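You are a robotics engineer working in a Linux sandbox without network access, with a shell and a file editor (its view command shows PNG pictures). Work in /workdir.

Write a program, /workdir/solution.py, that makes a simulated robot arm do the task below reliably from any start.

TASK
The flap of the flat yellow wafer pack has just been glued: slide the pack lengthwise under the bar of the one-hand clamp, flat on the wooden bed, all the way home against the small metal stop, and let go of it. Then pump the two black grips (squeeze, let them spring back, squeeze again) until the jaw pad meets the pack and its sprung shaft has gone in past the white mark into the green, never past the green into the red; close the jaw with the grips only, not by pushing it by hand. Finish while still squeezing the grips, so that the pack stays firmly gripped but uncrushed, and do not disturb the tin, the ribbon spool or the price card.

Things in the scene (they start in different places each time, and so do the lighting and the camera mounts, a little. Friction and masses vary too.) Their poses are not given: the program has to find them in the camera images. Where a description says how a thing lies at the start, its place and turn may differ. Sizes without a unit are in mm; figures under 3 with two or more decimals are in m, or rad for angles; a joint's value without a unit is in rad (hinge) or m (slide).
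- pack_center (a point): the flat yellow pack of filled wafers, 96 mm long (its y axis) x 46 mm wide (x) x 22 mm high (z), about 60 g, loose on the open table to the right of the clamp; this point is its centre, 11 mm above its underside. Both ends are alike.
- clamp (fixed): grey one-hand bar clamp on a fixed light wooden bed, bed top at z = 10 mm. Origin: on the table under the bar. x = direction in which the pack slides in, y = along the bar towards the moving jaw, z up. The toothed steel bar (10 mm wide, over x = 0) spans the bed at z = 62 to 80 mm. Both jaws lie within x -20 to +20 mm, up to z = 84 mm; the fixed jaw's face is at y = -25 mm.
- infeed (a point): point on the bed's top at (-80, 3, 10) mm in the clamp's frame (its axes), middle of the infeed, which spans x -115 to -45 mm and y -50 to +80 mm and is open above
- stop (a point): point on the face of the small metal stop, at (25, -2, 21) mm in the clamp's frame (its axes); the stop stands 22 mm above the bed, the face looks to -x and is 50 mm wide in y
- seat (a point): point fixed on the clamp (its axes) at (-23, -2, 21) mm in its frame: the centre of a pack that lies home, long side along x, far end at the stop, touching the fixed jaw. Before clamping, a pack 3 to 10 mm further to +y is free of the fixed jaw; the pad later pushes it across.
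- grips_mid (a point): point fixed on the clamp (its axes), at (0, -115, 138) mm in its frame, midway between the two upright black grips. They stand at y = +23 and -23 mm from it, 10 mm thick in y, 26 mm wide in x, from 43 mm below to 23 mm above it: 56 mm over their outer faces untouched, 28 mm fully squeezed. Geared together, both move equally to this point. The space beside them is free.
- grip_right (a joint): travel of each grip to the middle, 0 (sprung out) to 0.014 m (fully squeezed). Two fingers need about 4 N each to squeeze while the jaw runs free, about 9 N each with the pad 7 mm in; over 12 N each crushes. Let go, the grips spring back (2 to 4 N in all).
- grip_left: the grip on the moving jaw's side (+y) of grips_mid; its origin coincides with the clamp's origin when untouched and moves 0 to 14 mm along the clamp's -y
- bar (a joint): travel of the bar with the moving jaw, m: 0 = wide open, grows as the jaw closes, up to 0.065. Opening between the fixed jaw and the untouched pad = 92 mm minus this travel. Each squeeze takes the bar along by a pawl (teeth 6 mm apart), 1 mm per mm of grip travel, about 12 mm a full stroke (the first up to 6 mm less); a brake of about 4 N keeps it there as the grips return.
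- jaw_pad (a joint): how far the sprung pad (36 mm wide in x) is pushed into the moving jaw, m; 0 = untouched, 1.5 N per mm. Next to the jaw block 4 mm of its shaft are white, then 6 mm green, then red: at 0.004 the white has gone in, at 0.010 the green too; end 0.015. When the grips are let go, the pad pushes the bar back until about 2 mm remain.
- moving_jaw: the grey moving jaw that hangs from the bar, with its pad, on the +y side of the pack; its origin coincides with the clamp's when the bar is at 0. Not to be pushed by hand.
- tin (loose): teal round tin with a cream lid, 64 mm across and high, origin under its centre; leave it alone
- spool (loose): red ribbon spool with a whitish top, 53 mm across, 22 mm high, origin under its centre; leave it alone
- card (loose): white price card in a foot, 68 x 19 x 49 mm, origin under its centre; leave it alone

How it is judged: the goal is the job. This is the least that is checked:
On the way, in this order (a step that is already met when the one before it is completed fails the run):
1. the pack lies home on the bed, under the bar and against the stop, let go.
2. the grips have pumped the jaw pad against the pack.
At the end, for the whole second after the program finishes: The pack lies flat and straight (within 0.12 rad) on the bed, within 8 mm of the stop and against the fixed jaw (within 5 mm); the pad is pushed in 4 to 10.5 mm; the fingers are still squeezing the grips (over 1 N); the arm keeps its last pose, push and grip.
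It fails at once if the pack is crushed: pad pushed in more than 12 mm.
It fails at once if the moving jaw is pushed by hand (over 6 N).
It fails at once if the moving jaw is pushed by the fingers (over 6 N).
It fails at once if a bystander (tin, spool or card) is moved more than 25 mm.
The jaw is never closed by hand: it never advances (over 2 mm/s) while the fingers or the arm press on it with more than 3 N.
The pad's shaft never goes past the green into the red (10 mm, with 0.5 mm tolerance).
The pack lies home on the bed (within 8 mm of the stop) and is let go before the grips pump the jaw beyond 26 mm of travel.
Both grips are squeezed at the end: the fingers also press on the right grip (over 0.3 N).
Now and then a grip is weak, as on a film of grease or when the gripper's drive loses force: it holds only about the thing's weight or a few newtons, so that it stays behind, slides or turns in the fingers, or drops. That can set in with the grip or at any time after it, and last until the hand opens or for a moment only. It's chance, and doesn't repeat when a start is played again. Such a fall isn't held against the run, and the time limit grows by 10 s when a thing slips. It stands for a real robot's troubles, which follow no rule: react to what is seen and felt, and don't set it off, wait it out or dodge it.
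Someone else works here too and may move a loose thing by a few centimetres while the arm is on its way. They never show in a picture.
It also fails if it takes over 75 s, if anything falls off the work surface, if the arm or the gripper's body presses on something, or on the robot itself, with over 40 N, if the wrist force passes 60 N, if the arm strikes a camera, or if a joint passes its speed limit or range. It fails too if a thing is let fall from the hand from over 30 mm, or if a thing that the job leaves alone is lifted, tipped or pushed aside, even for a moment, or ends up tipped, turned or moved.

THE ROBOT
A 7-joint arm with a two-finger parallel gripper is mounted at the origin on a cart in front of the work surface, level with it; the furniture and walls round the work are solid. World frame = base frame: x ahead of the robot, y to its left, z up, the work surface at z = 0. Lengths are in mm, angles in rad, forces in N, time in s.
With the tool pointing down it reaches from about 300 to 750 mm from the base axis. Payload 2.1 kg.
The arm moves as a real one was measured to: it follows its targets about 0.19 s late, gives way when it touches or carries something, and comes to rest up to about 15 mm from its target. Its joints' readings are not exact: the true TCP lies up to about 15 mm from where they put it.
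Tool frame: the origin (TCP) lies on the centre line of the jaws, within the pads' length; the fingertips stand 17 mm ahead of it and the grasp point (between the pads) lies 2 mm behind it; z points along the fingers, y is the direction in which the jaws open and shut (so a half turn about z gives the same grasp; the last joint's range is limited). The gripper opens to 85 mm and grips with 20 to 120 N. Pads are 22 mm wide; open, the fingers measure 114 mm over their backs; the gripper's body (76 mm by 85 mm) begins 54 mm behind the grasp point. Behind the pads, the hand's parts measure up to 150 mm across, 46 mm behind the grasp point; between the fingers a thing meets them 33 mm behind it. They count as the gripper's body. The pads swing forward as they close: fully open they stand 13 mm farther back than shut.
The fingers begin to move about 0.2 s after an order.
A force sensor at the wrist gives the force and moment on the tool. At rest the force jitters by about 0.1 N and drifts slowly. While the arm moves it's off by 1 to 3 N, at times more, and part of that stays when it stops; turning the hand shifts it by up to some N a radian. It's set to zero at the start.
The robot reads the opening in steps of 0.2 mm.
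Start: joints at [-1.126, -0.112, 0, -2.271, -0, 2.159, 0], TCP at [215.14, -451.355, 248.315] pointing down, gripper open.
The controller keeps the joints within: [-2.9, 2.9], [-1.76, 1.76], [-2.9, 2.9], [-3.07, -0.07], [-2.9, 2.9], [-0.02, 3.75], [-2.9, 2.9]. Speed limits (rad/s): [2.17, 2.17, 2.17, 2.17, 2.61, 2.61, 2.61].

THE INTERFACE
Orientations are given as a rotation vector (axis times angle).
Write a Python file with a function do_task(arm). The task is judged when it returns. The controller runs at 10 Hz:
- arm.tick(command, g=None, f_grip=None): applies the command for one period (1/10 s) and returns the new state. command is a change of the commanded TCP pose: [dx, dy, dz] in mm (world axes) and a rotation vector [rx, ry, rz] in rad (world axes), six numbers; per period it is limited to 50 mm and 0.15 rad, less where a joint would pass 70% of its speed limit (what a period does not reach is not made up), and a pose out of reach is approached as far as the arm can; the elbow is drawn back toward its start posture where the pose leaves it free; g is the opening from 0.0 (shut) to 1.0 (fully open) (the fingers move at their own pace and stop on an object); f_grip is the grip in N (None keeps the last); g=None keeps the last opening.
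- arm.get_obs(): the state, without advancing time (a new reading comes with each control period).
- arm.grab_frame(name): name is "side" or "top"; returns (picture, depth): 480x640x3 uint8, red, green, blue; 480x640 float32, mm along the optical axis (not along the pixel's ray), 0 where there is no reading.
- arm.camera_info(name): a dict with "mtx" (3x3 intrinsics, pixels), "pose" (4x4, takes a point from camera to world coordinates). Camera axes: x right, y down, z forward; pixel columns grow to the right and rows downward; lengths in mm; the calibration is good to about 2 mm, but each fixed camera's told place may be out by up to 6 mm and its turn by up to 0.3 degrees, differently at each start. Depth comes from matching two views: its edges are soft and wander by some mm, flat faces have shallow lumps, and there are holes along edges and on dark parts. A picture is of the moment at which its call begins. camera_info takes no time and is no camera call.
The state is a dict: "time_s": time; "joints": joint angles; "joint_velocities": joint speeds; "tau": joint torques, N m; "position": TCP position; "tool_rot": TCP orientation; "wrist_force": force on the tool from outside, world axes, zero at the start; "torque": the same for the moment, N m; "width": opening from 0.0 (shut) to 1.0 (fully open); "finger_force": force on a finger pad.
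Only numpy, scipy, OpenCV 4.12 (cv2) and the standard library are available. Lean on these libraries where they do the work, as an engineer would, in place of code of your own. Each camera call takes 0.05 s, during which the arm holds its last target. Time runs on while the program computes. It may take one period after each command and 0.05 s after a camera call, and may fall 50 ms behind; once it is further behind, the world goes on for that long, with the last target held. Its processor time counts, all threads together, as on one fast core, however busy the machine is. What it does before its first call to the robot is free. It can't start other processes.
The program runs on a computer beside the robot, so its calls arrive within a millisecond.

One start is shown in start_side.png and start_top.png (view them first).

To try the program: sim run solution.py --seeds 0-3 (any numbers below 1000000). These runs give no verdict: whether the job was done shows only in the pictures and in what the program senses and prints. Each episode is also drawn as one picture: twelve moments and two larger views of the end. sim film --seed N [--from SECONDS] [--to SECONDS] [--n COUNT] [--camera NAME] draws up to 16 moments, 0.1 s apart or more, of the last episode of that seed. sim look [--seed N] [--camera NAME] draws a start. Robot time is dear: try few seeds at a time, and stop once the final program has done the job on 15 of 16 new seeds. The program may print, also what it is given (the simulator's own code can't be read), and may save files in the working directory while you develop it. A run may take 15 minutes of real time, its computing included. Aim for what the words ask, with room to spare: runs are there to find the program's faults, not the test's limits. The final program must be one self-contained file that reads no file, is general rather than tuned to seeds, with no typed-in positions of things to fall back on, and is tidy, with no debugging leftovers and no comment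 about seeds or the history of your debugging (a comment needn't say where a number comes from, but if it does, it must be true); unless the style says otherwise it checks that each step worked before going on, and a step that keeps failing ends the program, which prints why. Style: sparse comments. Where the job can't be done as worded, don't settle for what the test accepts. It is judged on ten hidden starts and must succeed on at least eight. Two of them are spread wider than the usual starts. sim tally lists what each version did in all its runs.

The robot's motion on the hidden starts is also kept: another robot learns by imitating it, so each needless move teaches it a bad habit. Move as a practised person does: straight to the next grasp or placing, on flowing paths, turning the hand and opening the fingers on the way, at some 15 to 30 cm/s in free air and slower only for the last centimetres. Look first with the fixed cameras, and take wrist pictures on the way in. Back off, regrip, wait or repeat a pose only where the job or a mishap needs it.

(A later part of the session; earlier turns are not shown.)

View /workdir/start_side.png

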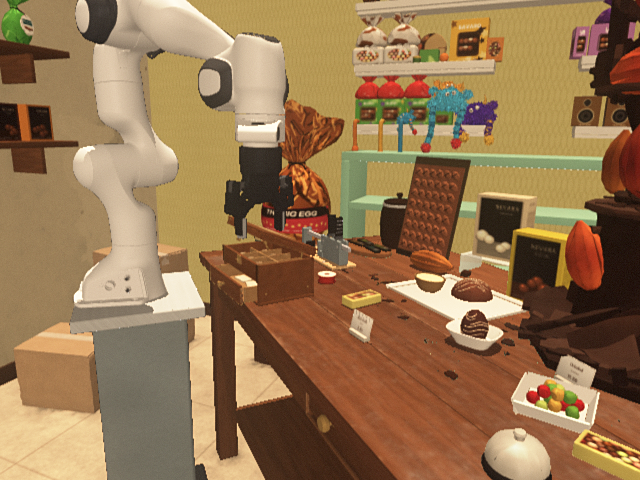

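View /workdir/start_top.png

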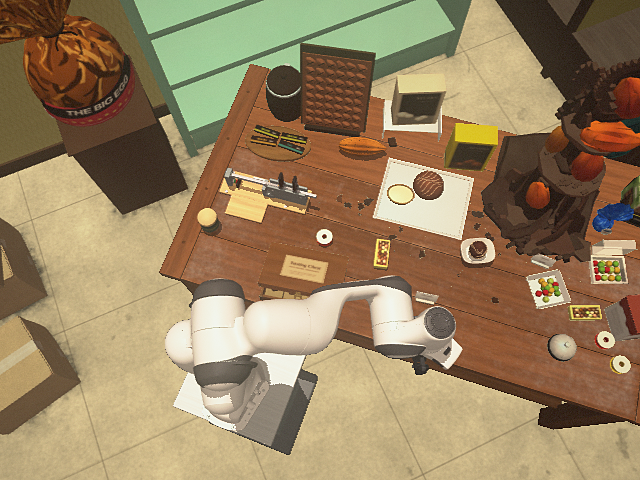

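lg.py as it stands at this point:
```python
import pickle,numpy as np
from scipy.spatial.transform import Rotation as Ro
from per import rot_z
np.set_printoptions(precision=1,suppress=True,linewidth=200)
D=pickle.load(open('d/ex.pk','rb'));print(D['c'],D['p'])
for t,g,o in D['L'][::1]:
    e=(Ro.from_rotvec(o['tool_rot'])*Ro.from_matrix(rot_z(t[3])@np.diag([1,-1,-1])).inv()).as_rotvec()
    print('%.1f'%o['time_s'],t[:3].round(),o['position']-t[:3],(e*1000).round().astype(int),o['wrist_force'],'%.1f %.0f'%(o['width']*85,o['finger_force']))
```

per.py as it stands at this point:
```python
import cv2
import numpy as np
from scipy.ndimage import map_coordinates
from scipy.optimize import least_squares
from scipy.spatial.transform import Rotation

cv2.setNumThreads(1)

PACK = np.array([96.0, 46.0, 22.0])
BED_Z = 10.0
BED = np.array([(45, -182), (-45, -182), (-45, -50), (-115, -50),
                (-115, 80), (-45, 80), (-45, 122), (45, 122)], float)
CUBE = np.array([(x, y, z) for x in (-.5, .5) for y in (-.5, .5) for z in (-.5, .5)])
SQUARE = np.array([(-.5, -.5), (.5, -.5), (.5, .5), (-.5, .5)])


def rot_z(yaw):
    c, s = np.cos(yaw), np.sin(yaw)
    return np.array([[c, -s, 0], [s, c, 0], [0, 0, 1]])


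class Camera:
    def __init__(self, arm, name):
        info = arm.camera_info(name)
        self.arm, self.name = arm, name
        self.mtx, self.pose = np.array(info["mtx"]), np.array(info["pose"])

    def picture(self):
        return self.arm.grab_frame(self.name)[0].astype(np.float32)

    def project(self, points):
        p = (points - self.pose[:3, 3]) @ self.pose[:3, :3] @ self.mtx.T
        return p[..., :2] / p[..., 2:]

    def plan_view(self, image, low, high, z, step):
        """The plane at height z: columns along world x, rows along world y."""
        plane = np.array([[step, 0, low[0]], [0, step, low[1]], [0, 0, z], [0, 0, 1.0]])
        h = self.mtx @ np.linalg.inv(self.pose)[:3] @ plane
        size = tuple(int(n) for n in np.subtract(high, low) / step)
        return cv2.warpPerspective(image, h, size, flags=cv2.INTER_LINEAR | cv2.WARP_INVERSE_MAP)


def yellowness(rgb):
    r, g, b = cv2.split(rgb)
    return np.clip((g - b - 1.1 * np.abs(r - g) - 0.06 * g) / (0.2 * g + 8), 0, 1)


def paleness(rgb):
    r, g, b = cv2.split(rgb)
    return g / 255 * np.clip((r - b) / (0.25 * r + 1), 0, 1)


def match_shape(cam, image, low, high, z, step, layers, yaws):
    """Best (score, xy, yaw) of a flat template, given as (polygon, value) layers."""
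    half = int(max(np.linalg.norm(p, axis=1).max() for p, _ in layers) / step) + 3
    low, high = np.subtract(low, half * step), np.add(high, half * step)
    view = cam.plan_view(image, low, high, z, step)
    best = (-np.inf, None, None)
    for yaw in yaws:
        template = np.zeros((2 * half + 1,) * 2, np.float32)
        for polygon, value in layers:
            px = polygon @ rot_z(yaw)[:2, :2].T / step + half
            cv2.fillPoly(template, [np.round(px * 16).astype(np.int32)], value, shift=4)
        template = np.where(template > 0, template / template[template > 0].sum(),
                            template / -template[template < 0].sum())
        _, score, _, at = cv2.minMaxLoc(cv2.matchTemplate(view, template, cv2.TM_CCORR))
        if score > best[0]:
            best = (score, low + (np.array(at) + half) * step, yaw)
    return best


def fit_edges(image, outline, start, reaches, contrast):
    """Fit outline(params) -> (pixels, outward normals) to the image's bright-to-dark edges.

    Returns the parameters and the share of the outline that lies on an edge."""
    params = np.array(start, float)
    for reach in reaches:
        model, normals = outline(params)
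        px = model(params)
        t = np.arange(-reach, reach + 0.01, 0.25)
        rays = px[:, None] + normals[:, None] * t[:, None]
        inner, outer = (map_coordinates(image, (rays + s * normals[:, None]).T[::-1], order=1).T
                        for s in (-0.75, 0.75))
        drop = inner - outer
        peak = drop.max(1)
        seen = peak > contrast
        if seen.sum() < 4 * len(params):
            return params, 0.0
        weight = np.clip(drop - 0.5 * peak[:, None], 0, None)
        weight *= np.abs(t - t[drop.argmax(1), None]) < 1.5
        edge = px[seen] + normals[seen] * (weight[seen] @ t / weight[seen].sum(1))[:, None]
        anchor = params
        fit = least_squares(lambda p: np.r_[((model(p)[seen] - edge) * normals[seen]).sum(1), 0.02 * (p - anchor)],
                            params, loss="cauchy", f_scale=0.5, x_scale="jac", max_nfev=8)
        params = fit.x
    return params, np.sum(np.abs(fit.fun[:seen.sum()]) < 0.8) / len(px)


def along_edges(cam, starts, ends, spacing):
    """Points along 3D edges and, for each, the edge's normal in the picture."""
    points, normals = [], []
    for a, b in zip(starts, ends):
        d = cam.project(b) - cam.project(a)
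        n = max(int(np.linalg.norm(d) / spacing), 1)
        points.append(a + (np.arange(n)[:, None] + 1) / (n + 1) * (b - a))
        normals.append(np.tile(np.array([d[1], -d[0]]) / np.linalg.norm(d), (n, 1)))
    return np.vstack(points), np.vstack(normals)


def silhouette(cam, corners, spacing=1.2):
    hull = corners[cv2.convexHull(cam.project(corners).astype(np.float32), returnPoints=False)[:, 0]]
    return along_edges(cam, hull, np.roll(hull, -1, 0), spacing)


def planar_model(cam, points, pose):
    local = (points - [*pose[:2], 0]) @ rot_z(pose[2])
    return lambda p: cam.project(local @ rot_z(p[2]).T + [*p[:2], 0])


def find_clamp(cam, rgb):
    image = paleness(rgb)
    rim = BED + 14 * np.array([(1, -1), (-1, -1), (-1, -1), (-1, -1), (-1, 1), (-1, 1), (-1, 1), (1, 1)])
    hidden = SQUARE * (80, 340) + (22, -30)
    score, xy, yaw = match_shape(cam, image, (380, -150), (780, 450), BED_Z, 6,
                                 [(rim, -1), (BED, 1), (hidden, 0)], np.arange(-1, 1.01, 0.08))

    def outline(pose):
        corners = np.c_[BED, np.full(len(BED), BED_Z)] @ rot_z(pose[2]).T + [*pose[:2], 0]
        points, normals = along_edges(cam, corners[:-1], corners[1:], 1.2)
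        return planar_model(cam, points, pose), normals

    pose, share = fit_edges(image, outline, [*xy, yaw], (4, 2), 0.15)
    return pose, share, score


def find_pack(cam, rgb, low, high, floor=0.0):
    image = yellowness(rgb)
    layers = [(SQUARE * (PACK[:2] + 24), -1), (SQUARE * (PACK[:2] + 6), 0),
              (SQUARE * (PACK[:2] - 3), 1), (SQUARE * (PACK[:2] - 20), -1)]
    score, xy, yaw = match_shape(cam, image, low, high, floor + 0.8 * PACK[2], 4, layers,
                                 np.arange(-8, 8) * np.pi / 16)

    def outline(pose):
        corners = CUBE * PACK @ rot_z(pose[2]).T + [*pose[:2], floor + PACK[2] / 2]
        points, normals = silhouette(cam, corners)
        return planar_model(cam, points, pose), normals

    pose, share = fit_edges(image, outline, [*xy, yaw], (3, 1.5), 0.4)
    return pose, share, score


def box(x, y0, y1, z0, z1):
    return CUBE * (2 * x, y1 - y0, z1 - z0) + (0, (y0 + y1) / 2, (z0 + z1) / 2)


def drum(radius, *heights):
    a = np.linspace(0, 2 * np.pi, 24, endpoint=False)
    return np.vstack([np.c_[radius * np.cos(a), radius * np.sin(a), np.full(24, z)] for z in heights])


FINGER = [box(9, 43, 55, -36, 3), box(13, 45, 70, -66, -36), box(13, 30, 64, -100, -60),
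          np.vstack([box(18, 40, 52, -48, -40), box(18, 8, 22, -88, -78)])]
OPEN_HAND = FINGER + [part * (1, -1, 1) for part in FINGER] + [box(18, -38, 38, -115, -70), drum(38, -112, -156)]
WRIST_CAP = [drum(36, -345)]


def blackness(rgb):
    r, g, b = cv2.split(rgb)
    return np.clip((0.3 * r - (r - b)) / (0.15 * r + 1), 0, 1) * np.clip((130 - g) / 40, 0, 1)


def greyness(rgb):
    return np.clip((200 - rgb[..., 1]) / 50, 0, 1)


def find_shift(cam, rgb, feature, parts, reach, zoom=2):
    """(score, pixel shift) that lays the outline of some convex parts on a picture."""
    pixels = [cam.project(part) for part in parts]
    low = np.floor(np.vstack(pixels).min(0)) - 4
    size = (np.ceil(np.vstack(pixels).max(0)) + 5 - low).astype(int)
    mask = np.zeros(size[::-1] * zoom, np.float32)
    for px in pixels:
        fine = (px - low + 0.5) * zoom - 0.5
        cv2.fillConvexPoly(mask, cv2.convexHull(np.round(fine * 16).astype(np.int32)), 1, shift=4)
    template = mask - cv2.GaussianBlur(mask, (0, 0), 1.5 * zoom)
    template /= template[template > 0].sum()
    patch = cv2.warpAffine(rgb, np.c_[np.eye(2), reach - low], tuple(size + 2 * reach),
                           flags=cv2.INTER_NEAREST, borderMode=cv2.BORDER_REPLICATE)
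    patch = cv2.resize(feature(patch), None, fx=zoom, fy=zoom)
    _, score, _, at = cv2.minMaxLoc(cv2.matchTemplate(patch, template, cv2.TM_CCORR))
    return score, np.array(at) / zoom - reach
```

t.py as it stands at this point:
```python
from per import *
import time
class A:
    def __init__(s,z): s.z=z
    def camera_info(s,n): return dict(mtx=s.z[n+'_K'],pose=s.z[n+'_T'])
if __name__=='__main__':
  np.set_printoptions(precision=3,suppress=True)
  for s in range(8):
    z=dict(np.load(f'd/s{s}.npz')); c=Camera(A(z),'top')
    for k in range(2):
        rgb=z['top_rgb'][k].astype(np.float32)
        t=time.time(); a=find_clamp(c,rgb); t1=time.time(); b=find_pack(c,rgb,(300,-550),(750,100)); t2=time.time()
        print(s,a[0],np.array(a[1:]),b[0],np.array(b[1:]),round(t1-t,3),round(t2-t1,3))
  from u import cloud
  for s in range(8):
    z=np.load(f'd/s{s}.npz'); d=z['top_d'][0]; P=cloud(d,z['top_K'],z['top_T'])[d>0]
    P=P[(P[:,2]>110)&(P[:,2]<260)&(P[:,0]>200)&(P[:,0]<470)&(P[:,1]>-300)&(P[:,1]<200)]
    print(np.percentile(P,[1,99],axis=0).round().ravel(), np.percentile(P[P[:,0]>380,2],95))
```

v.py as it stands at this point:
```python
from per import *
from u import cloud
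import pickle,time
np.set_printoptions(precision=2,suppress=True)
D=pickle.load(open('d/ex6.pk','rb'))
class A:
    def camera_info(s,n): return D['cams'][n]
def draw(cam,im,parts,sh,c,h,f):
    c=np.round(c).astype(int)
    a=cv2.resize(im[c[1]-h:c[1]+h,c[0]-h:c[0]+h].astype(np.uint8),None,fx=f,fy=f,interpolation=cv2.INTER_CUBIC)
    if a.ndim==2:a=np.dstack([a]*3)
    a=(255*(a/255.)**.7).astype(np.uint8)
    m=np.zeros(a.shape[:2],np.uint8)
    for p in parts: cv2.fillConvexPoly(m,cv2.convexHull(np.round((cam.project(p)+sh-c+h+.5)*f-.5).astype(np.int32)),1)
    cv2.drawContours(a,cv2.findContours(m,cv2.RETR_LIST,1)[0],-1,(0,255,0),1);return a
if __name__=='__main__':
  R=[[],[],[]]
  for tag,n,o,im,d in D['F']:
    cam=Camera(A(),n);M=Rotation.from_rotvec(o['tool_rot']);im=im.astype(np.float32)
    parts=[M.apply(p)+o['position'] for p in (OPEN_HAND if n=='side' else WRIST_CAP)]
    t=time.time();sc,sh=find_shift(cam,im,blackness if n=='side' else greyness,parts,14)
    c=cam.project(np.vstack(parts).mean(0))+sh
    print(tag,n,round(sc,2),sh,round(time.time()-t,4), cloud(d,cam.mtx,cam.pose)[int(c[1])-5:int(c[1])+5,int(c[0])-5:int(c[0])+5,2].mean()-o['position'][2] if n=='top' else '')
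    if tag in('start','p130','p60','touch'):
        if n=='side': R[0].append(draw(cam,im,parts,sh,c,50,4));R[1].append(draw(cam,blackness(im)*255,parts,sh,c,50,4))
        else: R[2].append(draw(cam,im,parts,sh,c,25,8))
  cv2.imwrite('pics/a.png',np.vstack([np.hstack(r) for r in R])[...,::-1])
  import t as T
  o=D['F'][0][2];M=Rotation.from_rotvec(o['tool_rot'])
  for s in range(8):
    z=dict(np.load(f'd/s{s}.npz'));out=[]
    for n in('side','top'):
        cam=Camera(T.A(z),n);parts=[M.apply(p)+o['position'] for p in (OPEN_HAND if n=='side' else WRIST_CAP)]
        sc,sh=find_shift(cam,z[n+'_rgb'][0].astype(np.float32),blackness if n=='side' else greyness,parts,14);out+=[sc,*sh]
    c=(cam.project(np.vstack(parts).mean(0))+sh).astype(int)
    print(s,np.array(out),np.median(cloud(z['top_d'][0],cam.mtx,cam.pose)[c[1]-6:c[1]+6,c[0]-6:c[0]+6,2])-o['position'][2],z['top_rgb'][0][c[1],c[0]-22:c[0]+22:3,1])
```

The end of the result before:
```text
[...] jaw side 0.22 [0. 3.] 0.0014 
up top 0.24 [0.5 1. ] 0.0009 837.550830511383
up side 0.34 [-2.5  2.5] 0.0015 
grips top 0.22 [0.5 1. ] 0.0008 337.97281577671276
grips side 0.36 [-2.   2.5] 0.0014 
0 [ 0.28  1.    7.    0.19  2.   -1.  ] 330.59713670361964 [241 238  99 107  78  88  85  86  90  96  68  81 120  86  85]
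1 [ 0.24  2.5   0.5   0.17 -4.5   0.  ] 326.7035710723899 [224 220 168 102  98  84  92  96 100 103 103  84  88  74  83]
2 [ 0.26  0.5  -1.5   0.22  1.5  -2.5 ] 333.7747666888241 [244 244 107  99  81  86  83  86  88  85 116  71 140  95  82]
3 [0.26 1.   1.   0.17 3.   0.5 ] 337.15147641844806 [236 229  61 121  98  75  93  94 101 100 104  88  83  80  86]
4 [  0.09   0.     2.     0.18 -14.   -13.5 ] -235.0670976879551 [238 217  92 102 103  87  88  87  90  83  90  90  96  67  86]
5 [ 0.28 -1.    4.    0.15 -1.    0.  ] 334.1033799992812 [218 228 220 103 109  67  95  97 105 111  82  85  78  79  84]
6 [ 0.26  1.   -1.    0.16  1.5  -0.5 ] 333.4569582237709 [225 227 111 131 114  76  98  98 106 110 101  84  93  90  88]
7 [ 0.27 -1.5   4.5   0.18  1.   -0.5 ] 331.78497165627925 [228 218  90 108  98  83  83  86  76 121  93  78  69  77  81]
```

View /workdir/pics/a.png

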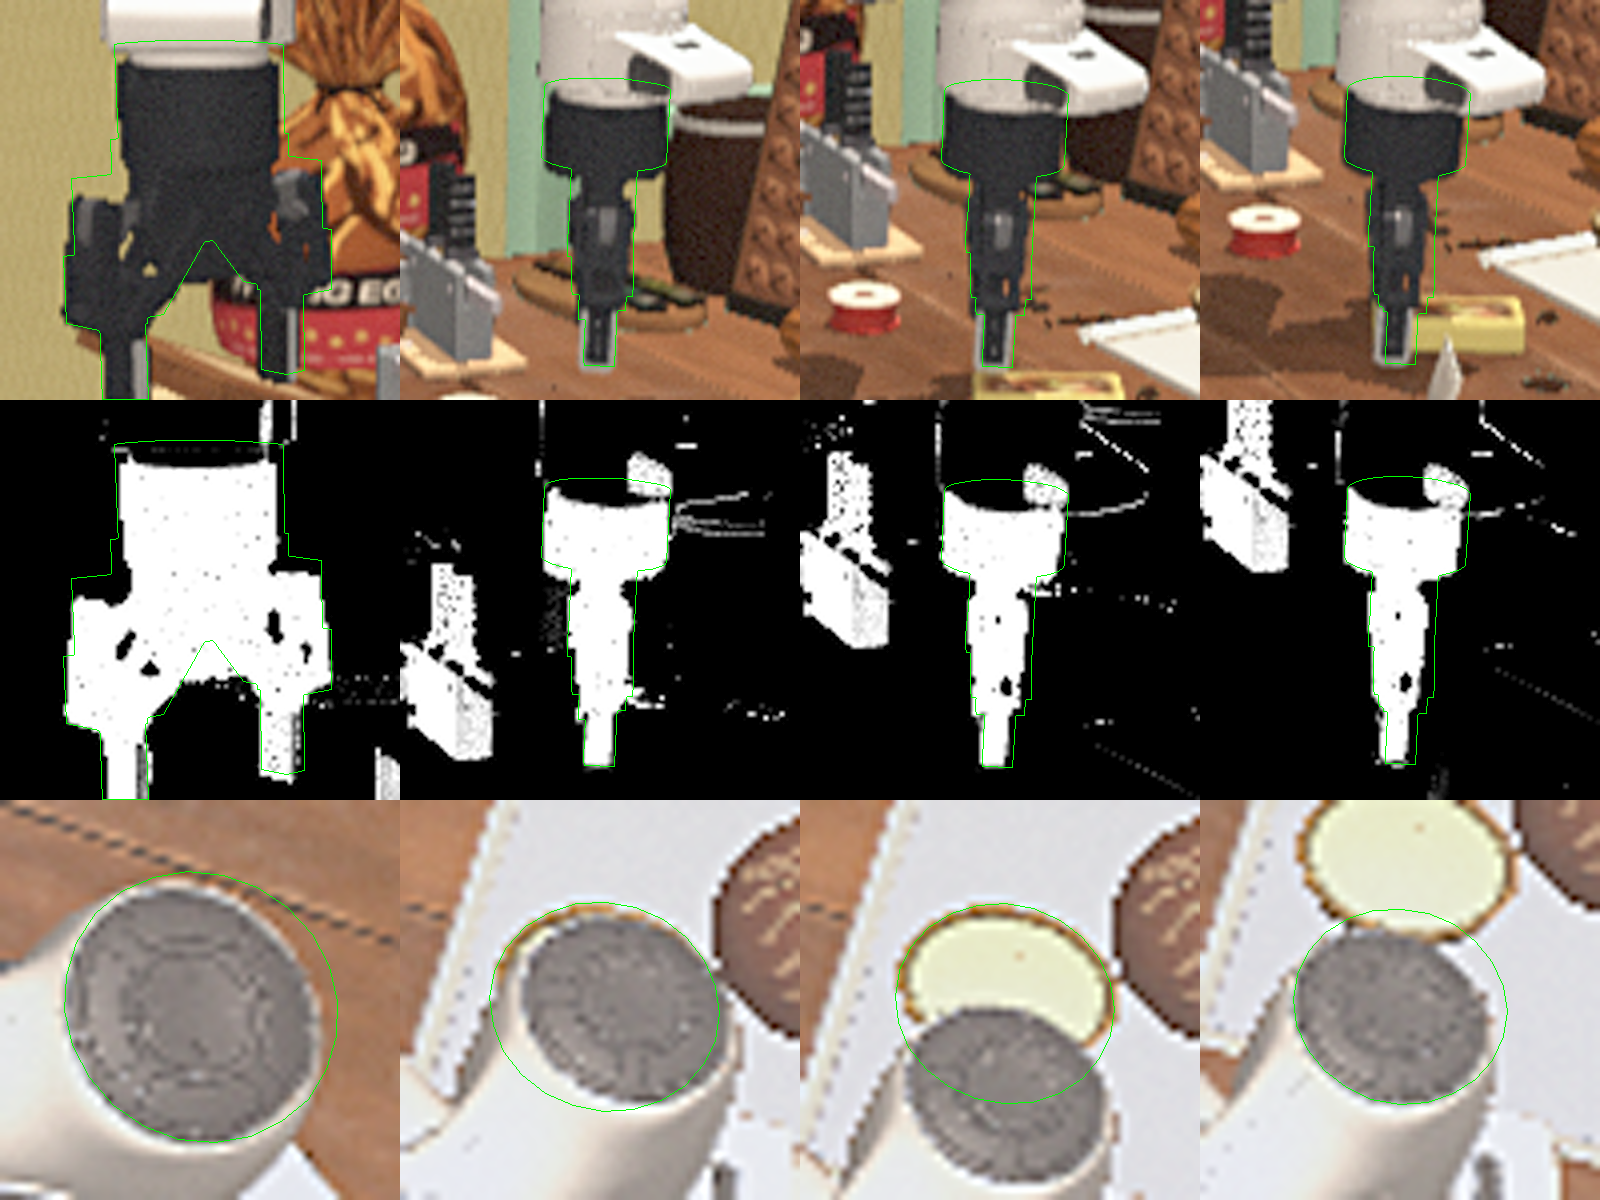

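```bash
cd /workdir; python3 - <<'E'
s=open('per.py').read()
s=s[:s.index('FINGER = [')]+'''def likeness(rgb, colour, brighter):
    """1 where a pixel has the hue of a colour and is not much brighter, else 0."""
    grey = rgb.mean(2)
    tint = np.abs(rgb - grey[..., None] * colour / colour.mean()).sum(2) / (grey + 25)
    return np.clip((0.22 - tint) / 0.1, 0, 1) * np.clip(0.5 + (colour.mean() + brighter - grey) / 50, 0, 1)


def colour_at(cam, rgb, point):
    patch = cv2.getRectSubPix(rgb, (11, 11), tuple(cam.project(point)))
    return np.median(patch.reshape(-1, 3), 0) + np.float32(1)


def find_shift(cam, rgb, feature, parts, reach, holes=(), zoom=3):
    """(score, pixel shift) that lays the outline of some convex parts on a picture."""
    pixels = [cam.project(part) for part in (*parts, *holes)]
    low = np.floor(np.vstack(pixels).min(0)) - 4
    size = (np.ceil(np.vstack(pixels).max(0)) + 5 - low).astype(int)
    mask = np.zeros(size[::-1] * zoom, np.float32)
    for i, px in enumerate(pixels):
        fine = np.round(((px - low + 0.5) * zoom - 0.5) * 16).astype(np.int32)
        cv2.fillConvexPoly(mask, cv2.convexHull(fine), float(i < len(parts)), shift=4)
    template = mask - cv2.GaussianBlur(mask, (0, 0), 1.5 * zoom)
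    template /= template[template > 0].sum()
    patch = cv2.warpAffine(rgb, np.c_[np.eye(2), reach - low], tuple(size + 2 * reach),
                           flags=cv2.INTER_NEAREST, borderMode=cv2.BORDER_REPLICATE)
    patch = cv2.resize(feature(patch), None, fx=zoom, fy=zoom)
    _, score, _, at = cv2.minMaxLoc(cv2.matchTemplate(patch, template, cv2.TM_CCORR))
    return score, np.array(at) / zoom - reach
'''
open('per.py','w').write(s)
E
cat > fit.py <<'E'
from per import *
import pickle, t as T, dr
from scipy.optimize import minimize
np.set_printoptions(precision=2,suppress=True,linewidth=160)
D=dr.D; FR={'top':[],'side':[]}
for tag,n,o,im,d in D['F']:
    if n=='top' or tag in('p130','p60','p40','touch'): FR[n].append((Camera(dr.A(),n),o,im.astype(np.float32)))
for s in range(8):
    z=dict(np.load(f'd/s{s}.npz'))
    for n in FR: FR[n].append((Camera(T.A(z),n),D['F'][0][2],z[n+'_rgb'][0].astype(np.float32)))
def hand(p):
    F=[box(p[0],p[1],p[2],p[3],p[4]),box(p[5],p[6],p[7],p[8],p[3]),np.vstack([box(p[9],38,50,p[10]-8,p[10]),box(p[9],10,24,p[11]-8,p[11])])]
    return F+[f*(1,-1,1) for f in F]+[box(p[12],-36,36,p[14],p[13]),drum(p[16],p[14],p[15])],[drum(p[16],p[15],p[15]-10)]
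def cap(p):
    c=drum(1,0)*(p[0],p[1],0); c[:,2]=-330+c[:,0]*p[2]+c[:,1]*p[3]; return [c],[]
def run(n,p,fr):
    cam,o,im=fr; M=Rotation.from_rotvec(o['tool_rot']).as_matrix()
    if n=='top': M=M@rot_z(-o['joints'][6])
    P,H=[[q@M.T+o['position'] for q in l] for l in (hand if n=='side' else cap)(p)]
    col=colour_at(cam,im,P[-1].mean(0)-[0,0,10*(n=='side')])
    return find_shift(cam,im,lambda x:likeness(x,col,70 if n=='side' else 50),P,9,H),P,col
rows=[]
for n,p,st in(('side',[8,43,55,-34,3,13,45,68,-90,18,-40,-68,15,-54,-106,-156,37],[1]*17),('top',[32,32,0,0],[.5,.5,.03,.03])):
    p=np.array(p,float); f=lambda p:np.mean([run(n,p,fr)[0][0] for fr in FR[n]]); b=f(p)
    for k in (3,2,2,1,1):
        for i in range(len(p)):
            for sg in(1,-1):
                while 1:
                    q=p.copy();q[i]+=sg*k*st[i];v=f(q)
                    if v>b:p,b=q,v
                    else:break
    print(n,p,b);R=[]
    for fr in FR[n]:
        (sc,sh),P,col=run(n,p,fr);print(round(sc,2),sh,col)
        R.append(dr.draw(fr[0],fr[2],P,sh,fr[0].project((np.vstack(P).min(0)+np.vstack(P).max(0))/2)+sh,*((54,3) if n=='side' else (27,6))))
    rows.append(np.hstack([R[i] for i in (1,3,7,8,-4)]))
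cv2.imwrite('pics/a.png',np.vstack(rows)[...,::-1])
E
python3 fit.py
```

View /workdir/pics/a.png

```text
side [   9.   42.   52.  -43.   -3.   11.   43.   68.  -99.    3.  -40.  -72.   15.  -59. -112. -156.   35.] 0.5070185015598933
0.54 [-1.67  1.33] [27.98 27.28 28.52]
0.58 [-1.67  1.  ] [27.62 27.13 28.21]
0.59 [-1.67  0.67] [26.95 26.54 27.52]
0.55 [-2.    0.67] [27.22 26.61 27.84]
0.48 [1.   5.67] [32.28 32.23 32.61]
0.46 [3.   5.33] [34.97 33.88 33.08]
0.46 [0.67 3.  ] [38.07 37.45 37.78]
0.49 [1.33 6.  ] [29.49 29.04 29.51]
0.49 [0.33 4.67] [42.12 38.03 32.41]
0.49 [-1.33  2.  ] [26.22 25.22 24.69]
0.45 [1.33 2.67] [29.24 28.35 29.75]
0.51 [-1.67  3.67] [39.65 37.1  34.74]
top [34.   33.5   0.24  0.03] 0.6731429208408702
0.65 [ 1.33 -0.67] [106.55  97.66  94.92]
0.67 [ 0.33 -0.67] [109.48 101.32  98.8 ]
0.69 [ 0.   -0.33] [108.85 101.16  98.03]
0.7 [ 0.   -0.33] [108.81 100.93  98.02]
0.69 [ 0.   -0.33] [109.94 102.01  99.28]
0.66 [ 0.   -0.33] [109.79 102.54  99.71]
0.72 [ 0.33 -0.67] [108.24 100.1   96.88]
0.68 [-0.33  0.  ] [98.8  93.26 90.48]
0.64 [0.   0.33] [100.65  93.54  90.61]
0.59 [0.   0.33] [102.05  94.62  92.17]
0.64 [-0.33  0.67] [100.96  94.55  91.23]
0.71 [-0.33  0.67] [101.44  94.98  91.52]
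0.71 [-0.33  0.  ] [99.36 94.79 91.34]
0.59 [-0.33  0.  ] [100.78  94.5   91.53]
0.71 [ 1.33 -2.  ] [96.77 90.06 85.28]
0.71 [-3.33  0.33] [105.04  96.96  88.64]
0.63 [ 1. -3.] [94.32 86.64 81.12]
0.68 [ 2.67 -0.33] [98.26 90.48 88.02]
0.7 [-1.    2.67] [109.62 101.28  94.34]
0.7 [0.33 0.33] [108.21  98.26  90.85]
0.65 [ 1.33 -0.67] [106.55  97.66  94.92]
0.67 [ 0.33 -1.33] [95.21 88.15 84.32]
```

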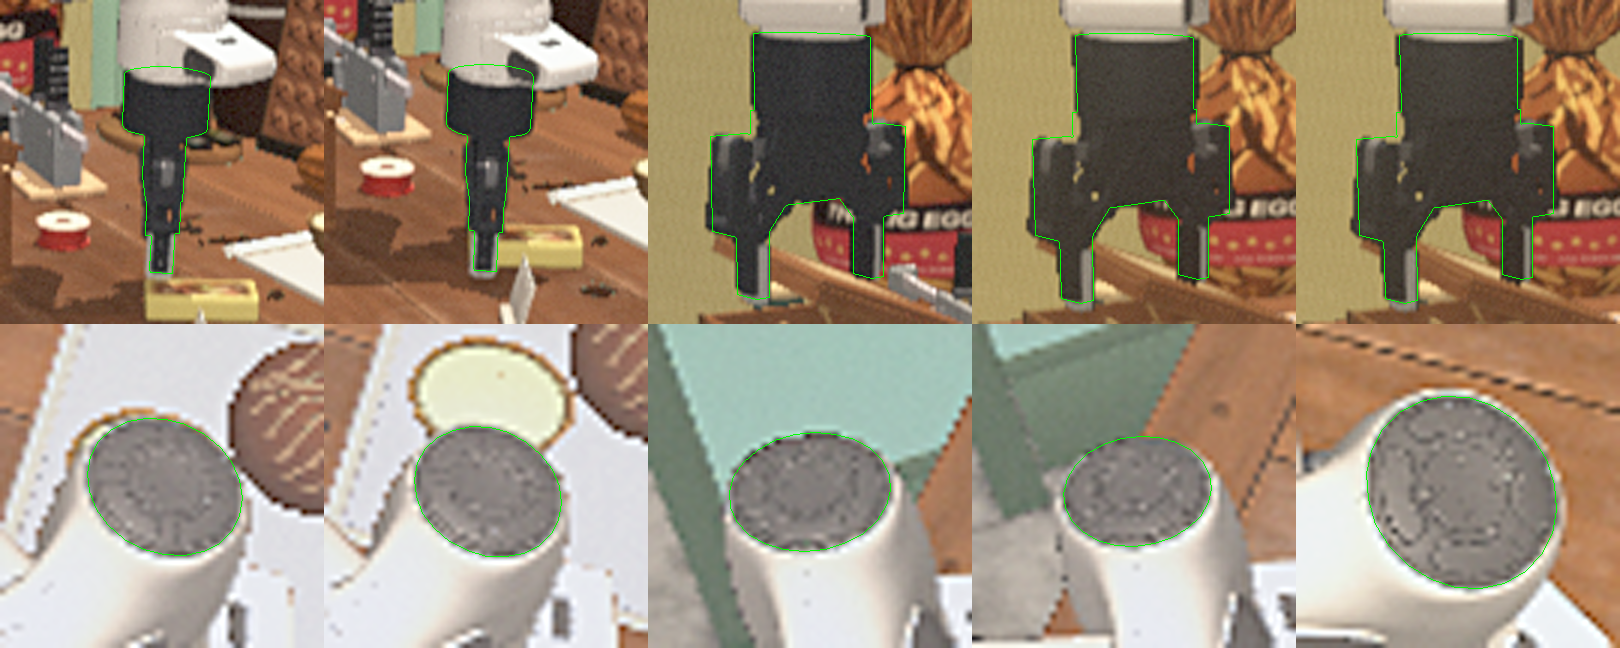

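```bash
cd /workdir; cat > solution.py <<'E'
"""Slide the wafer pack into the one-hand clamp and pump the clamp shut.

Lengths are in mm. A pose on the table is (x, y, yaw) and a pose of the hand is
(x, y, z, yaw), both as the top camera sees them.
"""
import cv2
import numpy as np
from scipy.ndimage import map_coordinates
from scipy.optimize import least_squares
from scipy.spatial.transform import Rotation

cv2.setNumThreads(1)

PACK = np.array([96.0, 46.0, 22.0])
REACH_LOW, REACH_HIGH = (300, -560), (740, 420)

# In the clamp's frame.
BED = np.array([(45, -182), (-45, -182), (-45, -50), (-115, -50),
                (-115, 80), (-45, 80), (-45, 122), (45, 122)], float)
BED_Z = 10.0
SEAT_X = -23.0
ENTRY_X, ENTRY_Y, LANE_Y = -104.0, 10.0, 3.5
GRIPS_Y, GRIPS_TOP = -115.0, 161.0
GRIPS_OUT, GRIPS_IN = 56.0, 28.0

OVERHANG = 31.0  # from the TCP to the centre of the held pack
GRASP_Z = 20.0
PICK_OPENING = 66.0
GRIP_FORCE = 45.0
PAD_TARGET = 7.0
PAD_RATE = 0.75  # N on each finger per mm of pad travel
FULL_OPENING = 85.0

CUBE = np.array([(x, y, z) for x in (-.5, .5) for y in (-.5, .5) for z in (-.5, .5)])
SQUARE = np.array([(-.5, -.5), (.5, -.5), (.5, .5), (-.5, .5)])
UP = np.array([0, 0, 1.0, 0])


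class Mishap(Exception):
    """A step went wrong and can be tried again."""


class Failure(Exception):
    """The job cannot go on."""


# ---------------------------------------------------------------- geometry

def rot_z(yaw):
    c, s = np.cos(yaw), np.sin(yaw)
    return np.array([[c, -s, 0], [s, c, 0], [0, 0, 1]])


def place(pose, points):
    return np.asarray(points) @ rot_z(pose[-1]).T + [pose[0], pose[1], 0]


def within(pose, points):
    return (np.asarray(points) - [pose[0], pose[1], 0]) @ rot_z(pose[-1])


def hand_pose(pose, x, y, z):
    return np.r_[place(pose, (x, y, z)), pose[-1]]


def nearest_half_turn(yaw, near):
    return near + (yaw - near + np.pi / 2) % np.pi - np.pi / 2


def bend(a, corner, b):
    t = np.linspace(0, 1, 25)[:, None]
    return (1 - t) ** 2 * a + 2 * t * (1 - t) * corner + t ** 2 * b


def arch(start, end, height, rise, drop, sweep=130):
    """Straight up by rise, over at height, straight down by drop."""
    a, b = start.copy(), end.copy()
    a[2] = b[2] = height
    share = min(0.5, sweep / (np.linalg.norm((b - a)[:2]) + 1))
    return np.vstack([start, bend(start + rise * UP, a, a + share * (b - a)),
                      bend(b + share * (a - b), b, end + drop * UP), end])


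def box(half_x, y0, y1, z0, z1):
    return CUBE * (2 * half_x, y1 - y0, z1 - z0) + (0, (y0 + y1) / 2, (z0 + z1) / 2)


def drum(radius, *heights):
    a = np.linspace(0, 2 * np.pi, 24, endpoint=False)
    return np.vstack([np.c_[radius * np.cos(a), radius * np.sin(a), np.full(24, z)] for z in heights])


def gripper_shape(opening):
    """The gripper's black parts in the tool frame."""
    swing = np.array([0, (opening - FULL_OPENING) / 2, np.sqrt(57 ** 2 - (opening / 2 - 5) ** 2) - 43])
    finger = [box(9, 42, 52, -36.5, 3.5) + swing, box(11, 43, 68, -92.5, -36.5) + swing,
              np.vstack([box(4, 38, 50, -41, -33) + swing, box(4, 10, 24, -73, -65)])]
    return finger + [part * (1, -1, 1) for part in finger] + [box(15, -36, 36, -106, -52.5), drum(35, -105.5, -149.5)]


FLANGE = drum(35, -149.5, -160)
WRIST_CAP = drum(33.8, -330) @ np.array([[1, 0, 0.24], [0, 1, 0], [0, 0, 1]])
PACK_LABEL = np.c_[SQUARE * (PACK[:2] - 14), np.full(4, PACK[2] / 2)]


# ---------------------------------------------------------------- vision

class Camera:
    def __init__(self, arm, name):
        info = arm.camera_info(name)
        self.arm, self.name = arm, name
        self.mtx, self.pose = np.array(info["mtx"]), np.array(info["pose"])
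        self.rgb = self.depth = None

    def snap(self):
        self.rgb, self.depth = self.arm.grab_frame(self.name)

    def project(self, points):
        p = (points - self.pose[:3, 3]) @ self.pose[:3, :3] @ self.mtx.T
        return p[..., :2] / p[..., 2:]

    def jacobian(self, point):
        return (self.project(point + np.eye(3)) - self.project(point)).T

    def plan_view(self, image, low, high, z, step):
        """The plane at height z, with columns along x and rows along y."""
        plane = np.array([[step, 0, low[0]], [0, step, low[1]], [0, 0, z], [0, 0, 1.0]])
        homography = self.mtx @ np.linalg.inv(self.pose)[:3] @ plane
        size = tuple(int(n) for n in (high - low) / step)
        return cv2.warpPerspective(image, homography, size, flags=cv2.INTER_LINEAR | cv2.WARP_INVERSE_MAP)

    def obstacles(self):
        """Points on things that stand on the table, without the arm."""
        v, u = np.indices(self.depth.shape)[:, ::2, ::2]
        depth = self.depth[::2, ::2]
        rays = np.dstack([u, v, np.ones_like(u)]) @ (self.pose[:3, :3] @ np.linalg.inv(self.mtx)).T
        cloud = rays * depth[..., None] + self.pose[:3, 3]
        height = np.where(depth > 0, cloud[..., 2], 0).astype(np.float32)
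        solid = (cv2.medianBlur(height, 3) > height - 25) & (cv2.dilate(height, np.ones((9, 9))) < 280)
        return cloud[solid & (height > 35) & (np.linalg.norm(cloud[..., :2], axis=2) < 850)]


def yellowness(rgb):
    r, g, b = cv2.split(rgb.astype(np.float32))
    return np.clip((g - b - 1.1 * np.abs(r - g) - 0.06 * g) / (0.2 * g + 8), 0, 1)


def paleness(rgb):
    r, g, b = cv2.split(rgb.astype(np.float32))
    return g / 255 * np.clip((r - b) / (0.25 * r + 1), 0, 1)


def coloured_like(cam, point, brighter):
    """A measure of how far pixels share the hue seen at a point without being much brighter."""
    patch = cv2.getRectSubPix(cam.rgb, (11, 11), tuple(np.clip(cam.project(point), 0, (639, 479))))
    colour = np.median(patch.reshape(-1, 3), 0) + 1

    def likeness(rgb):
        grey = rgb.mean(2)
        tint = np.abs(rgb - grey[..., None] * colour / colour.mean()).sum(2) / (grey + 25)
        dark = np.clip(0.5 + (colour.mean() + brighter - grey) / 50, 0, 1)
        return (np.clip((0.22 - tint) / 0.1, 0, 1) * dark).astype(np.float32)

    return likeness


def match_plan(cam, image, low, high, z, step, layers, yaws):
    """Best pose of a flat template that is painted in (polygon, value) layers."""
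    half = int(max(np.linalg.norm(p, axis=1).max() for p, _ in layers) / step) + 3
    view = cam.plan_view(image, np.subtract(low, half * step), np.add(high, half * step), z, step)
    matches = []
    for yaw in yaws:
        template = np.zeros((2 * half + 1,) * 2, np.float32)
        for polygon, value in layers:
            px = polygon @ rot_z(yaw)[:2, :2].T / step + half
            cv2.fillPoly(template, [np.round(px * 16).astype(np.int32)], value, shift=4)
        template /= np.where(template > 0, np.sum(template > 0), np.sum(template < 0))
        _, score, _, at = cv2.minMaxLoc(cv2.matchTemplate(view, template, cv2.TM_CCORR))
        matches.append((score, low[0] + at[0] * step, low[1] + at[1] * step, yaw))
    return np.array(max(matches)[1:])


def match_solid(cam, feature, parts, holes, reach, zoom=3):
    """(score, pixel shift) that lays convex parts, less the holes, on the picture."""
    pixels = [cam.project(part) for part in parts + holes]
    low = np.floor(np.vstack(pixels).min(0)) - 4
    size = (np.ceil(np.vstack(pixels).max(0)) + 5 - low).astype(int)
    mask = np.zeros(size[::-1] * zoom, np.float32)
    for i, px in enumerate(pixels):
        fine = np.round(((px - low + 0.5) * zoom - 0.5) * 16).astype(np.int32)
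        cv2.fillConvexPoly(mask, cv2.convexHull(fine), float(i < len(parts)), shift=4)
    template = mask - cv2.GaussianBlur(mask, (0, 0), 1.5 * zoom)
    template /= template[template > 0].sum()
    patch = cv2.warpAffine(cam.rgb, np.c_[np.eye(2), reach - low], tuple(size + 2 * reach),
                           flags=cv2.INTER_NEAREST, borderMode=cv2.BORDER_REPLICATE)
    patch = cv2.resize(feature(patch), None, fx=zoom, fy=zoom)
    _, score, _, at = cv2.minMaxLoc(cv2.matchTemplate(patch, template, cv2.TM_CCORR))
    return score, np.array(at) / zoom - reach


def fit_edges(image, outline, params, reaches, contrast):
    """Fit an outline to edges that darken outwards; also gives the share of it that fits."""
    for reach in reaches:
        model, normals = outline(params)
        px = model(params)
        t = np.arange(-reach, reach + 0.01, 0.25)
        inner, outer = (map_coordinates(image, (px[:, None] + normals[:, None] * (t + s)[:, None]).T[::-1], order=1).T
                        for s in (-0.75, 0.75))
        seen = (inner - outer).max(1) > contrast
        if seen.sum() < 12:
            return params, 0.0
        drop = (inner - outer)[seen]
        weight = np.clip(drop - 0.5 * drop.max(1)[:, None], 0, None) * (np.abs(t - t[drop.argmax(1), None]) < 1.5)
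        edge = px[seen] + normals[seen] * (weight @ t / weight.sum(1))[:, None]
        fit = least_squares(lambda p: np.r_[((model(p)[seen] - edge) * normals[seen]).sum(1), 0.02 * (p - params)],
                            params, loss="soft_l1", f_scale=0.3, x_scale="jac", max_nfev=8)
        params = fit.x
    return params, np.sum(np.abs(fit.fun[:seen.sum()]) < 0.8) / len(px)


def along_edges(cam, corners):
    """Points along a chain of edges, with their outward normals in the picture."""
    points, normals = [], []
    for a, b, d in zip(corners, corners[1:], np.diff(cam.project(corners), axis=0)):
        n = max(int(np.linalg.norm(d) / 1.2), 1)
        points.append(np.linspace(a, b, n + 2)[1:-1])
        normals.append(np.tile(np.array([d[1], -d[0]]) / np.linalg.norm(d), (n, 1)))
    return np.vstack(points), np.vstack(normals)


def pack_outline(cam, pose, floor):
    corners = place(pose, CUBE * PACK + (0, 0, floor + PACK[2] / 2))
    hull = cv2.convexHull(cam.project(corners).astype(np.float32), returnPoints=False)[:, 0]
    return along_edges(cam, corners[np.r_[hull, hull[0]]])


def fit_pack(cam, image, guess, floor):
    def outline(pose):
        points, normals = pack_outline(cam, pose, floor)
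        local = within(pose, points)
        return lambda p: cam.project(place(p, local)), normals

    return fit_edges(image, outline, guess, (3, 1.5), 0.4)


def find_clamp(cam):
    def outline(pose):
        points, normals = along_edges(cam, place(pose, np.c_[BED, np.full(len(BED), BED_Z)]))
        local = within(pose, points)
        return lambda p: cam.project(place(p, local)), normals

    image = paleness(cam.rgb)
    layers = [(BED + 14 * np.sign(BED), -1), (BED, 1), (SQUARE * (80, 340) + (22, -30), 0)]
    guess = match_plan(cam, image, REACH_LOW, REACH_HIGH, BED_Z, 6, layers, np.arange(-1, 1.01, 0.08))
    return fit_edges(image, outline, guess, (4, 2), 0.15)


def pack_from_above(cam, low, high, floor):
    image = yellowness(cam.rgb)
    layers = [(SQUARE * (PACK[:2] + grow), value) for grow, value in ((24, -1), (6, 0), (-3, 1), (-20, -1))]
    guess = match_plan(cam, image, low, high, floor + 0.8 * PACK[2], 4, layers, np.arange(-8, 8) * np.pi / 16)
    return fit_pack(cam, image, guess, floor)


def match_pack(cam, pose, reach, zoom=2):
    body, label = (place(pose, part + (0, 0, PACK[2] / 2)) for part in (CUBE * PACK, PACK_LABEL))
    return match_solid(cam, yellowness, [body], [label], reach, zoom)


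def pack_from_side(cam, near):
    yaws = near[2] + np.linspace(-0.6, 0.6, 9)
    scores, shifts = zip(*(match_pack(cam, (*near[:2], yaw), 26) for yaw in yaws))
    best = np.argmax(scores)
    move = np.linalg.solve(cam.jacobian(place(near, (0, 0, PACK[2] / 2)))[:, :2], shifts[best])
    return fit_pack(cam, yellowness(cam.rgb), np.r_[near[:2] + move, yaws[best]], 0)


def align_on_pack(cam, pose):
    """Shift a camera's principal point so that it sees the pack at a known pose."""
    points, normals = pack_outline(cam, pose, 0)
    px = cam.project(points)
    shift, share = fit_edges(yellowness(cam.rgb), lambda _: (lambda s: px + s, normals),
                             match_pack(cam, pose, 13)[1], (2, 1.5), 0.4)
    if share > 0.3:
        cam.mtx[:2, 2] += shift
    return share > 0.3


# ---------------------------------------------------------------- motion

class Hand:
    """Steers the downward hand and trims out the arm's friction and sag."""

    LAG = np.array([0.04, 0.25, 0.37, 0.26, 0.08])  # response to the last five targets

    def __init__(self, arm):
        self.arm = arm
        self.offset = np.zeros(4)  # true pose less the pose the joints report
        self.read(arm.get_obs())
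        self.target = self.reading.copy()
        self.sent = self.reading[:3], self.rotation
        self.history = [(-np.inf, self.target)]
        self.trim = np.zeros(6)
        self.speed = 0.0
        self.opening, self.grip = FULL_OPENING, GRIP_FORCE
        self.forces = [self.force]

    @property
    def pose(self):
        return self.reading + self.offset

    @property
    def aim(self):
        return self.target + self.offset

    def read(self, state):
        self.time, self.joints = state["time_s"], state["joints"]
        self.rotation = Rotation.from_rotvec(state["tool_rot"])
        x_axis = self.rotation.apply([1, 0, 0])
        self.reading = np.r_[state["position"], np.arctan2(x_axis[1], x_axis[0])]
        self.force = np.array(state["wrist_force"])
        self.width, self.squeeze = state["width"] * FULL_OPENING, state["finger_force"]

    def carried(self, points):
        return self.rotation.apply(points) + self.pose[:3]

    def mean_force(self):
        return np.mean(self.forces[-3:], 0)

    def step(self, pose=None, free=np.eye(3)):
        """One period. The position is trimmed only along the rows of free."""
        target = self.target if pose is None else pose - self.offset
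        self.speed = np.linalg.norm((target - self.target)[:3]) / 0.1
        self.target = target
        position = target[:3] + self.trim[:3]
        rotation = Rotation.from_rotvec(self.trim[3:]) * Rotation.from_euler("xz", [np.pi, target[3]])
        command = np.r_[position - self.sent[0], (rotation * self.sent[1].inv()).as_rotvec()]
        self.sent = position, rotation
        self.read(self.arm.tick(command, self.opening / FULL_OPENING, self.grip))
        self.forces.append(self.force)
        self.history.append((self.time - 0.1, target))

        due = self.LAG @ [next(p for t, p in reversed(self.history) if t <= self.time - age)
                          for age in 0.04 + 0.1 * np.arange(len(self.LAG))]
        miss = free.T @ free @ (due - self.reading)[:3]
        turn = (Rotation.from_euler("xz", [np.pi, due[3]]) * self.rotation.inv()).as_rotvec()
        self.trim[:3] = np.clip(self.trim[:3] + 0.25 * miss, -18, 18)
        if len(free):
            self.trim[3:] = np.clip(self.trim[3:] + 0.2 * turn, -0.05, 0.05)

    def hold(self, pose=None):
        self.step(pose, np.zeros((0, 3)))

    def follow(self, path, top_speed=270.0, end_speed=15.0):
        """Run along a path, yielding after each period. Changes to the offset blend in."""
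        s = np.r_[0, np.cumsum(np.linalg.norm(np.diff(path, axis=0) * (1, 1, 1, 200), axis=1))]
        fine = np.linspace(0, s[-1], 200)
        speed = np.minimum(np.sqrt(max(self.speed, 20) ** 2 + 1200 * fine),
                           np.sqrt(end_speed ** 2 + 450 * fine[::-1]))
        times = np.cumsum(fine[1] / np.minimum(speed, top_speed))
        offset, clock, last = self.offset.copy(), 0.0, self.time - 0.1
        while clock < times[-1]:
            now = self.arm.get_obs()["time_s"]
            clock, last = clock + np.clip(now - last, 0.1, 0.15), now
            offset += np.clip(self.offset - offset, -3, 3)
            along = np.interp(clock, times, fine)
            self.step(np.array([np.interp(along, s, axis) for axis in path.T]) + self.offset - offset)
            yield

    def travel(self, path, **speeds):
        for _ in self.follow(path, **speeds):
            pass

    def open(self, opening):
        self.opening = opening
        for _ in range(12):
            self.hold()
            if self.width > opening - 10:
                return
        raise Failure("the fingers do not open")


# ---------------------------------------------------------------- the job

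class Job:
    def __init__(self, arm):
        self.hand = Hand(arm)
        self.top, self.side = Camera(arm, "top"), Camera(arm, "side")
        self.clamp = self.pack = self.obstacles = None
        self.floor = 0.0
        self.side_aligned = False
        self.sightings = {}

    def run(self):
        self.survey()
        self.pick()
        self.carry()
        self.slide_home()
        self.go_to_grips()
        self.pump()

    def at_clamp(self, x, y, z):
        return hand_pose(self.clamp, x, y, z)

    def survey(self):
        self.top.snap()
        self.side.snap()
        self.clamp, share = find_clamp(self.top)
        if share < 0.5:
            raise Failure("the clamp is not in sight")
        grips = [(x, GRIPS_Y + y, GRIPS_TOP) for x in (-13, 13) for y in (-28, 28)]
        self.obstacles = np.vstack([self.top.obstacles(), place(self.clamp, grips)])
        self.pack, share = pack_from_above(self.top, REACH_LOW, REACH_HIGH, 0)
        self.side_aligned = align_on_pack(self.side, self.pack)

    def sight_hand(self, cam):
        """Correct the hand's offset from a picture taken at the last reading."""
        hand = self.hand
        if cam is self.top:
            parts, holes = [hand.carried(WRIST_CAP @ rot_z(hand.joints[6]))], []
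        else:
            parts, holes = [hand.carried(part) for part in gripper_shape(hand.width)], [hand.carried(FLANGE)]
        centre = parts[-1].mean(0)
        feature = coloured_like(cam, centre - (0, 0, 8), 50 if cam is self.top else 70)
        score, shift = match_solid(cam, feature, parts, holes, 13)
        if score < 0.36:
            return
        jacobian = cam.jacobian(centre)
        self.sightings[cam.name] = jacobian, shift + jacobian @ hand.offset[:3]
        inertia = np.diag([0.02, 0.02, 0.02 if len(self.sightings) == 2 else 1.0])
        rows, values = zip(*self.sightings.values(), (inertia, inertia @ hand.offset[:3]))
        hand.offset[:3] = np.linalg.lstsq(np.vstack(rows), np.concatenate(values), rcond=None)[0]

    def pick(self):
        hand = self.hand
        hand.opening = PICK_OPENING
        goal = hand_pose(self.pack, -OVERHANG, 0, self.floor + GRASP_Z)
        above = goal + 120 * UP
        path = np.vstack([hand.aim, bend((hand.aim + above) / 2, above, goal + 40 * UP), goal])
        for i, _ in enumerate(hand.follow(path)):
            if i % 2:
                cam = self.side if i % 4 == 1 else self.top
                cam.snap()
                self.sight_hand(cam)
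        hand.step(goal)
        hand.opening = 0.0
        for _ in range(3):
            hand.step(goal)
        for _ in range(8):
            hand.hold()
            if hand.squeeze > 0.8 * GRIP_FORCE:
                break
        self.sightings.clear()

    def clear_arch(self, start, end):
        """The lowest arch on which the hand and the pack clear everything seen."""
        stations = np.linspace(start, end, 24)
        needed = []
        for station in stations:
            x, y, z = within(station, self.obstacles).T
            under_pack = (np.abs(x - OVERHANG) < 68) & (np.abs(y) < 55)
            under_hand = (np.abs(x) < 55) & (np.abs(y) < 95)
            needed.append(max(z[under_pack].max(initial=0) + 45, z[under_hand].max(initial=0) - 20))
        length = np.linalg.norm((end - start)[:2])
        for height in range(100, 300, 10):
            path = arch(start, end, height, 20, 25)
            dense = np.vstack([path, np.linspace(path[25], path[26], 20)])
            gone = np.linalg.norm(dense[:, :2] - start[:2], axis=1)
            clear = dense[:, 2] > np.interp(gone, np.linspace(0, length, len(needed)), needed)
            if np.all(clear | (gone < 45) | (gone > length - 45)):
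                break
        return path

    def carry(self):
        hand = self.hand
        entry = self.at_clamp(ENTRY_X, ENTRY_Y, BED_Z + GRASP_Z + 4)
        for i, _ in enumerate(hand.follow(self.clear_arch(hand.aim, entry))):
            if i % 2:
                cam = self.side if i % 4 == 1 else self.top
                cam.snap()
                if cam is self.top:
                    self.sight_hand(cam)

    def slide_home(self):
        hand, axes = self.hand, rot_z(self.clamp[2])
        home_x = SEAT_X - OVERHANG
        rest = hand.mean_force()
        x, y, z = within(self.clamp, hand.aim[:3])
        reached = within(self.clamp, hand.pose[:3])[0]
        for tick in range(70):
            push, _, support = (hand.force - rest) @ axes
            x += min(1.0 + tick, np.clip(0.3 * (home_x - x), 2.0, 5.5))
            y += np.clip(LANE_Y - y, -0.7, 0.7)
            z = max(z + np.clip(0.7 * (support - 1.5), -1.5, 1.5), BED_Z + GRASP_Z - 8)
            hand.step(self.at_clamp(x, y, z), free=axes.T[1:2])
            before, reached = reached, within(self.clamp, hand.pose[:3])[0]
            blocked = tick > 4 and reached - before < 0.5 and (push < -2.5 or x - reached > 28)
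            if blocked or reached > home_x + 10:
                break
        hand.opening = PICK_OPENING
        hand.hold(self.at_clamp(min(x, reached + 6), y, z))
        hand.open(PICK_OPENING)

    def go_to_grips(self):
        hand = self.hand
        goal = self.at_clamp(0, GRIPS_Y, GRIPS_TOP - 14)
        start = hand.aim
        start[:2] = hand.pose[:2]
        for i, _ in enumerate(hand.follow(arch(start, goal, GRIPS_TOP + 55, 125, 35))):
            if hand.pose[2] > 60:
                hand.opening = 78.0
                if i % 2:
                    self.top.snap()
                    self.sight_hand(self.top)
        hand.step(goal)

    def pump(self):
        hand = self.hand
        for stroke in range(6):
            hand.opening = 58.0
            for _ in range(3):
                hand.hold()
            for _ in range(22):
                hand.opening = max(hand.opening - (1.5 if stroke > 2 else 3), GRIPS_IN + 1)
                hand.hold()
                if hand.squeeze > 7.5:
                    for _ in range(12):
                        hand.hold()
                    return
                if hand.width < GRIPS_IN + 1.5:
                    hand.hold()
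                    hand.hold()
                    break


def do_task(arm):
    try:
        Job(arm).run()
    except Failure as failure:
        print(f"Stopped: {failure}")
E
cat > harness.txt <<'E'

import pickle as _pk, time as _tm
_orig=do_task
np.set_printoptions(precision=2,suppress=True,linewidth=200)
class _Rec:
    def __init__(s,a): s.a=a; s.L=[]; s.F=[]; s.E=[]; s.job=None; s.ph=''
    def get_obs(s): return s.a.get_obs()
    def camera_info(s,n): return s.a.camera_info(n)
    def tick(s,c,g=None,f=None):
        g=_inject(s,g)
        o=s.a.tick(c,g,f); h=s.job.hand; s.L.append((s.ph,h.target.copy(),h.offset.copy(),h.trim.copy(),g,o)); return o
    def grab_frame(s,n):
        o=s.a.get_obs(); f=s.a.grab_frame(n); s.F.append((s.ph,n,o,s.job.hand.offset.copy(),f[0],f[1] if len(s.F)<2 else None)); return f
def _inject(s,g): return g
_R=[None]
def _wrapm(name):
    f=getattr(Job,name)
    def w(self,*a,**k):
        r=_R[0]; r.job=self; old=r.ph; r.ph=name
        try: return f(self,*a,**k)
        finally: r.ph=old
    setattr(Job,name,w)
for _n in ('run','survey','pick','carry','slide_home','go_to_grips','pump','lay_down','find_pack','topple'):
    if hasattr(Job,_n): _wrapm(_n)
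def _wrapf(name):
    f=globals()[name]
    def w(*a,**k):
        v=f(*a,**k); _R[0].E.append((_R[0].job.hand.time,name,v)); return v
    globals()[name]=w
for _n in ('find_clamp','pack_from_above','pack_from_side','align_on_pack','pack_droop'):
    if _n in globals(): _wrapf(_n)
def do_task(arm):
    r=_R[0]=_Rec(arm)
    try: _orig(r)
    finally:
        r.ph='end'; r.grab_frame('top'); r.grab_frame('side')
        _pk.dump(dict(L=r.L,F=r.F,E=r.E,clamp=r.job.clamp,pack=r.job.pack,smtx=r.job.side.mtx,cams={n:arm.camera_info(n) for n in('top','side')}),open('/workdir/d/last.pk','wb'))
E
cat > go.sh <<'E'
cat solution.py harness.txt $INJ > dev.py
for s in "$@"; do sim run dev.py --seeds $s | grep -v '^1 run'; mv d/last.pk d/r$s.pk; done
E
cat > lg.py <<'E'
import pickle,sys
from solution import *
np.set_printoptions(precision=1,suppress=True,linewidth=200)
D=pickle.load(open(f'd/r{sys.argv[1]}.pk','rb'));c=D['clamp'];print(c.round(3).tolist(),D['pack'].round(3).tolist())
E=list(D['E'])
for ph,t,off,trim,g,o in D['L']:
    show=len(sys.argv)<3 or ph in sys.argv[2:]
    while E and E[0][0]<o['time_s']-.01:
        e=E.pop(0)
        if show:
            with np.printoptions(precision=2): print('   ',e[1],e[2])
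    if not show: continue
    e=(Rotation.from_rotvec(o['tool_rot'])*Rotation.from_euler('xz',[np.pi,t[3]]).inv()).as_rotvec()
    f=c if ph!='pick' else np.zeros(3)
    if ph=='pump': print('%.2f'%o['time_s'],within(f,t[:3]+off[:3])[1].round(1),within(f,o['position']+off[:3]),'F',o['wrist_force']@rot_z(f[2]),'g %.1f %.1f %.2f'%(g*85,o['width']*85,o['finger_force']))
    else: print(ph[:4],'%.2f'%o['time_s'],within(f,t[:3]+off[:3]),within(f,o['position']+off[:3]),'o',off[:3],(e*1000).round().astype(int),'F',o['wrist_force']@rot_z(f[2]),'g %.0f %.1f %.1f'%(g*85,o['width']*85,o['finger_force']))
E
bash go.sh 1; python3 lg.py 1 | tr -s ' '
```

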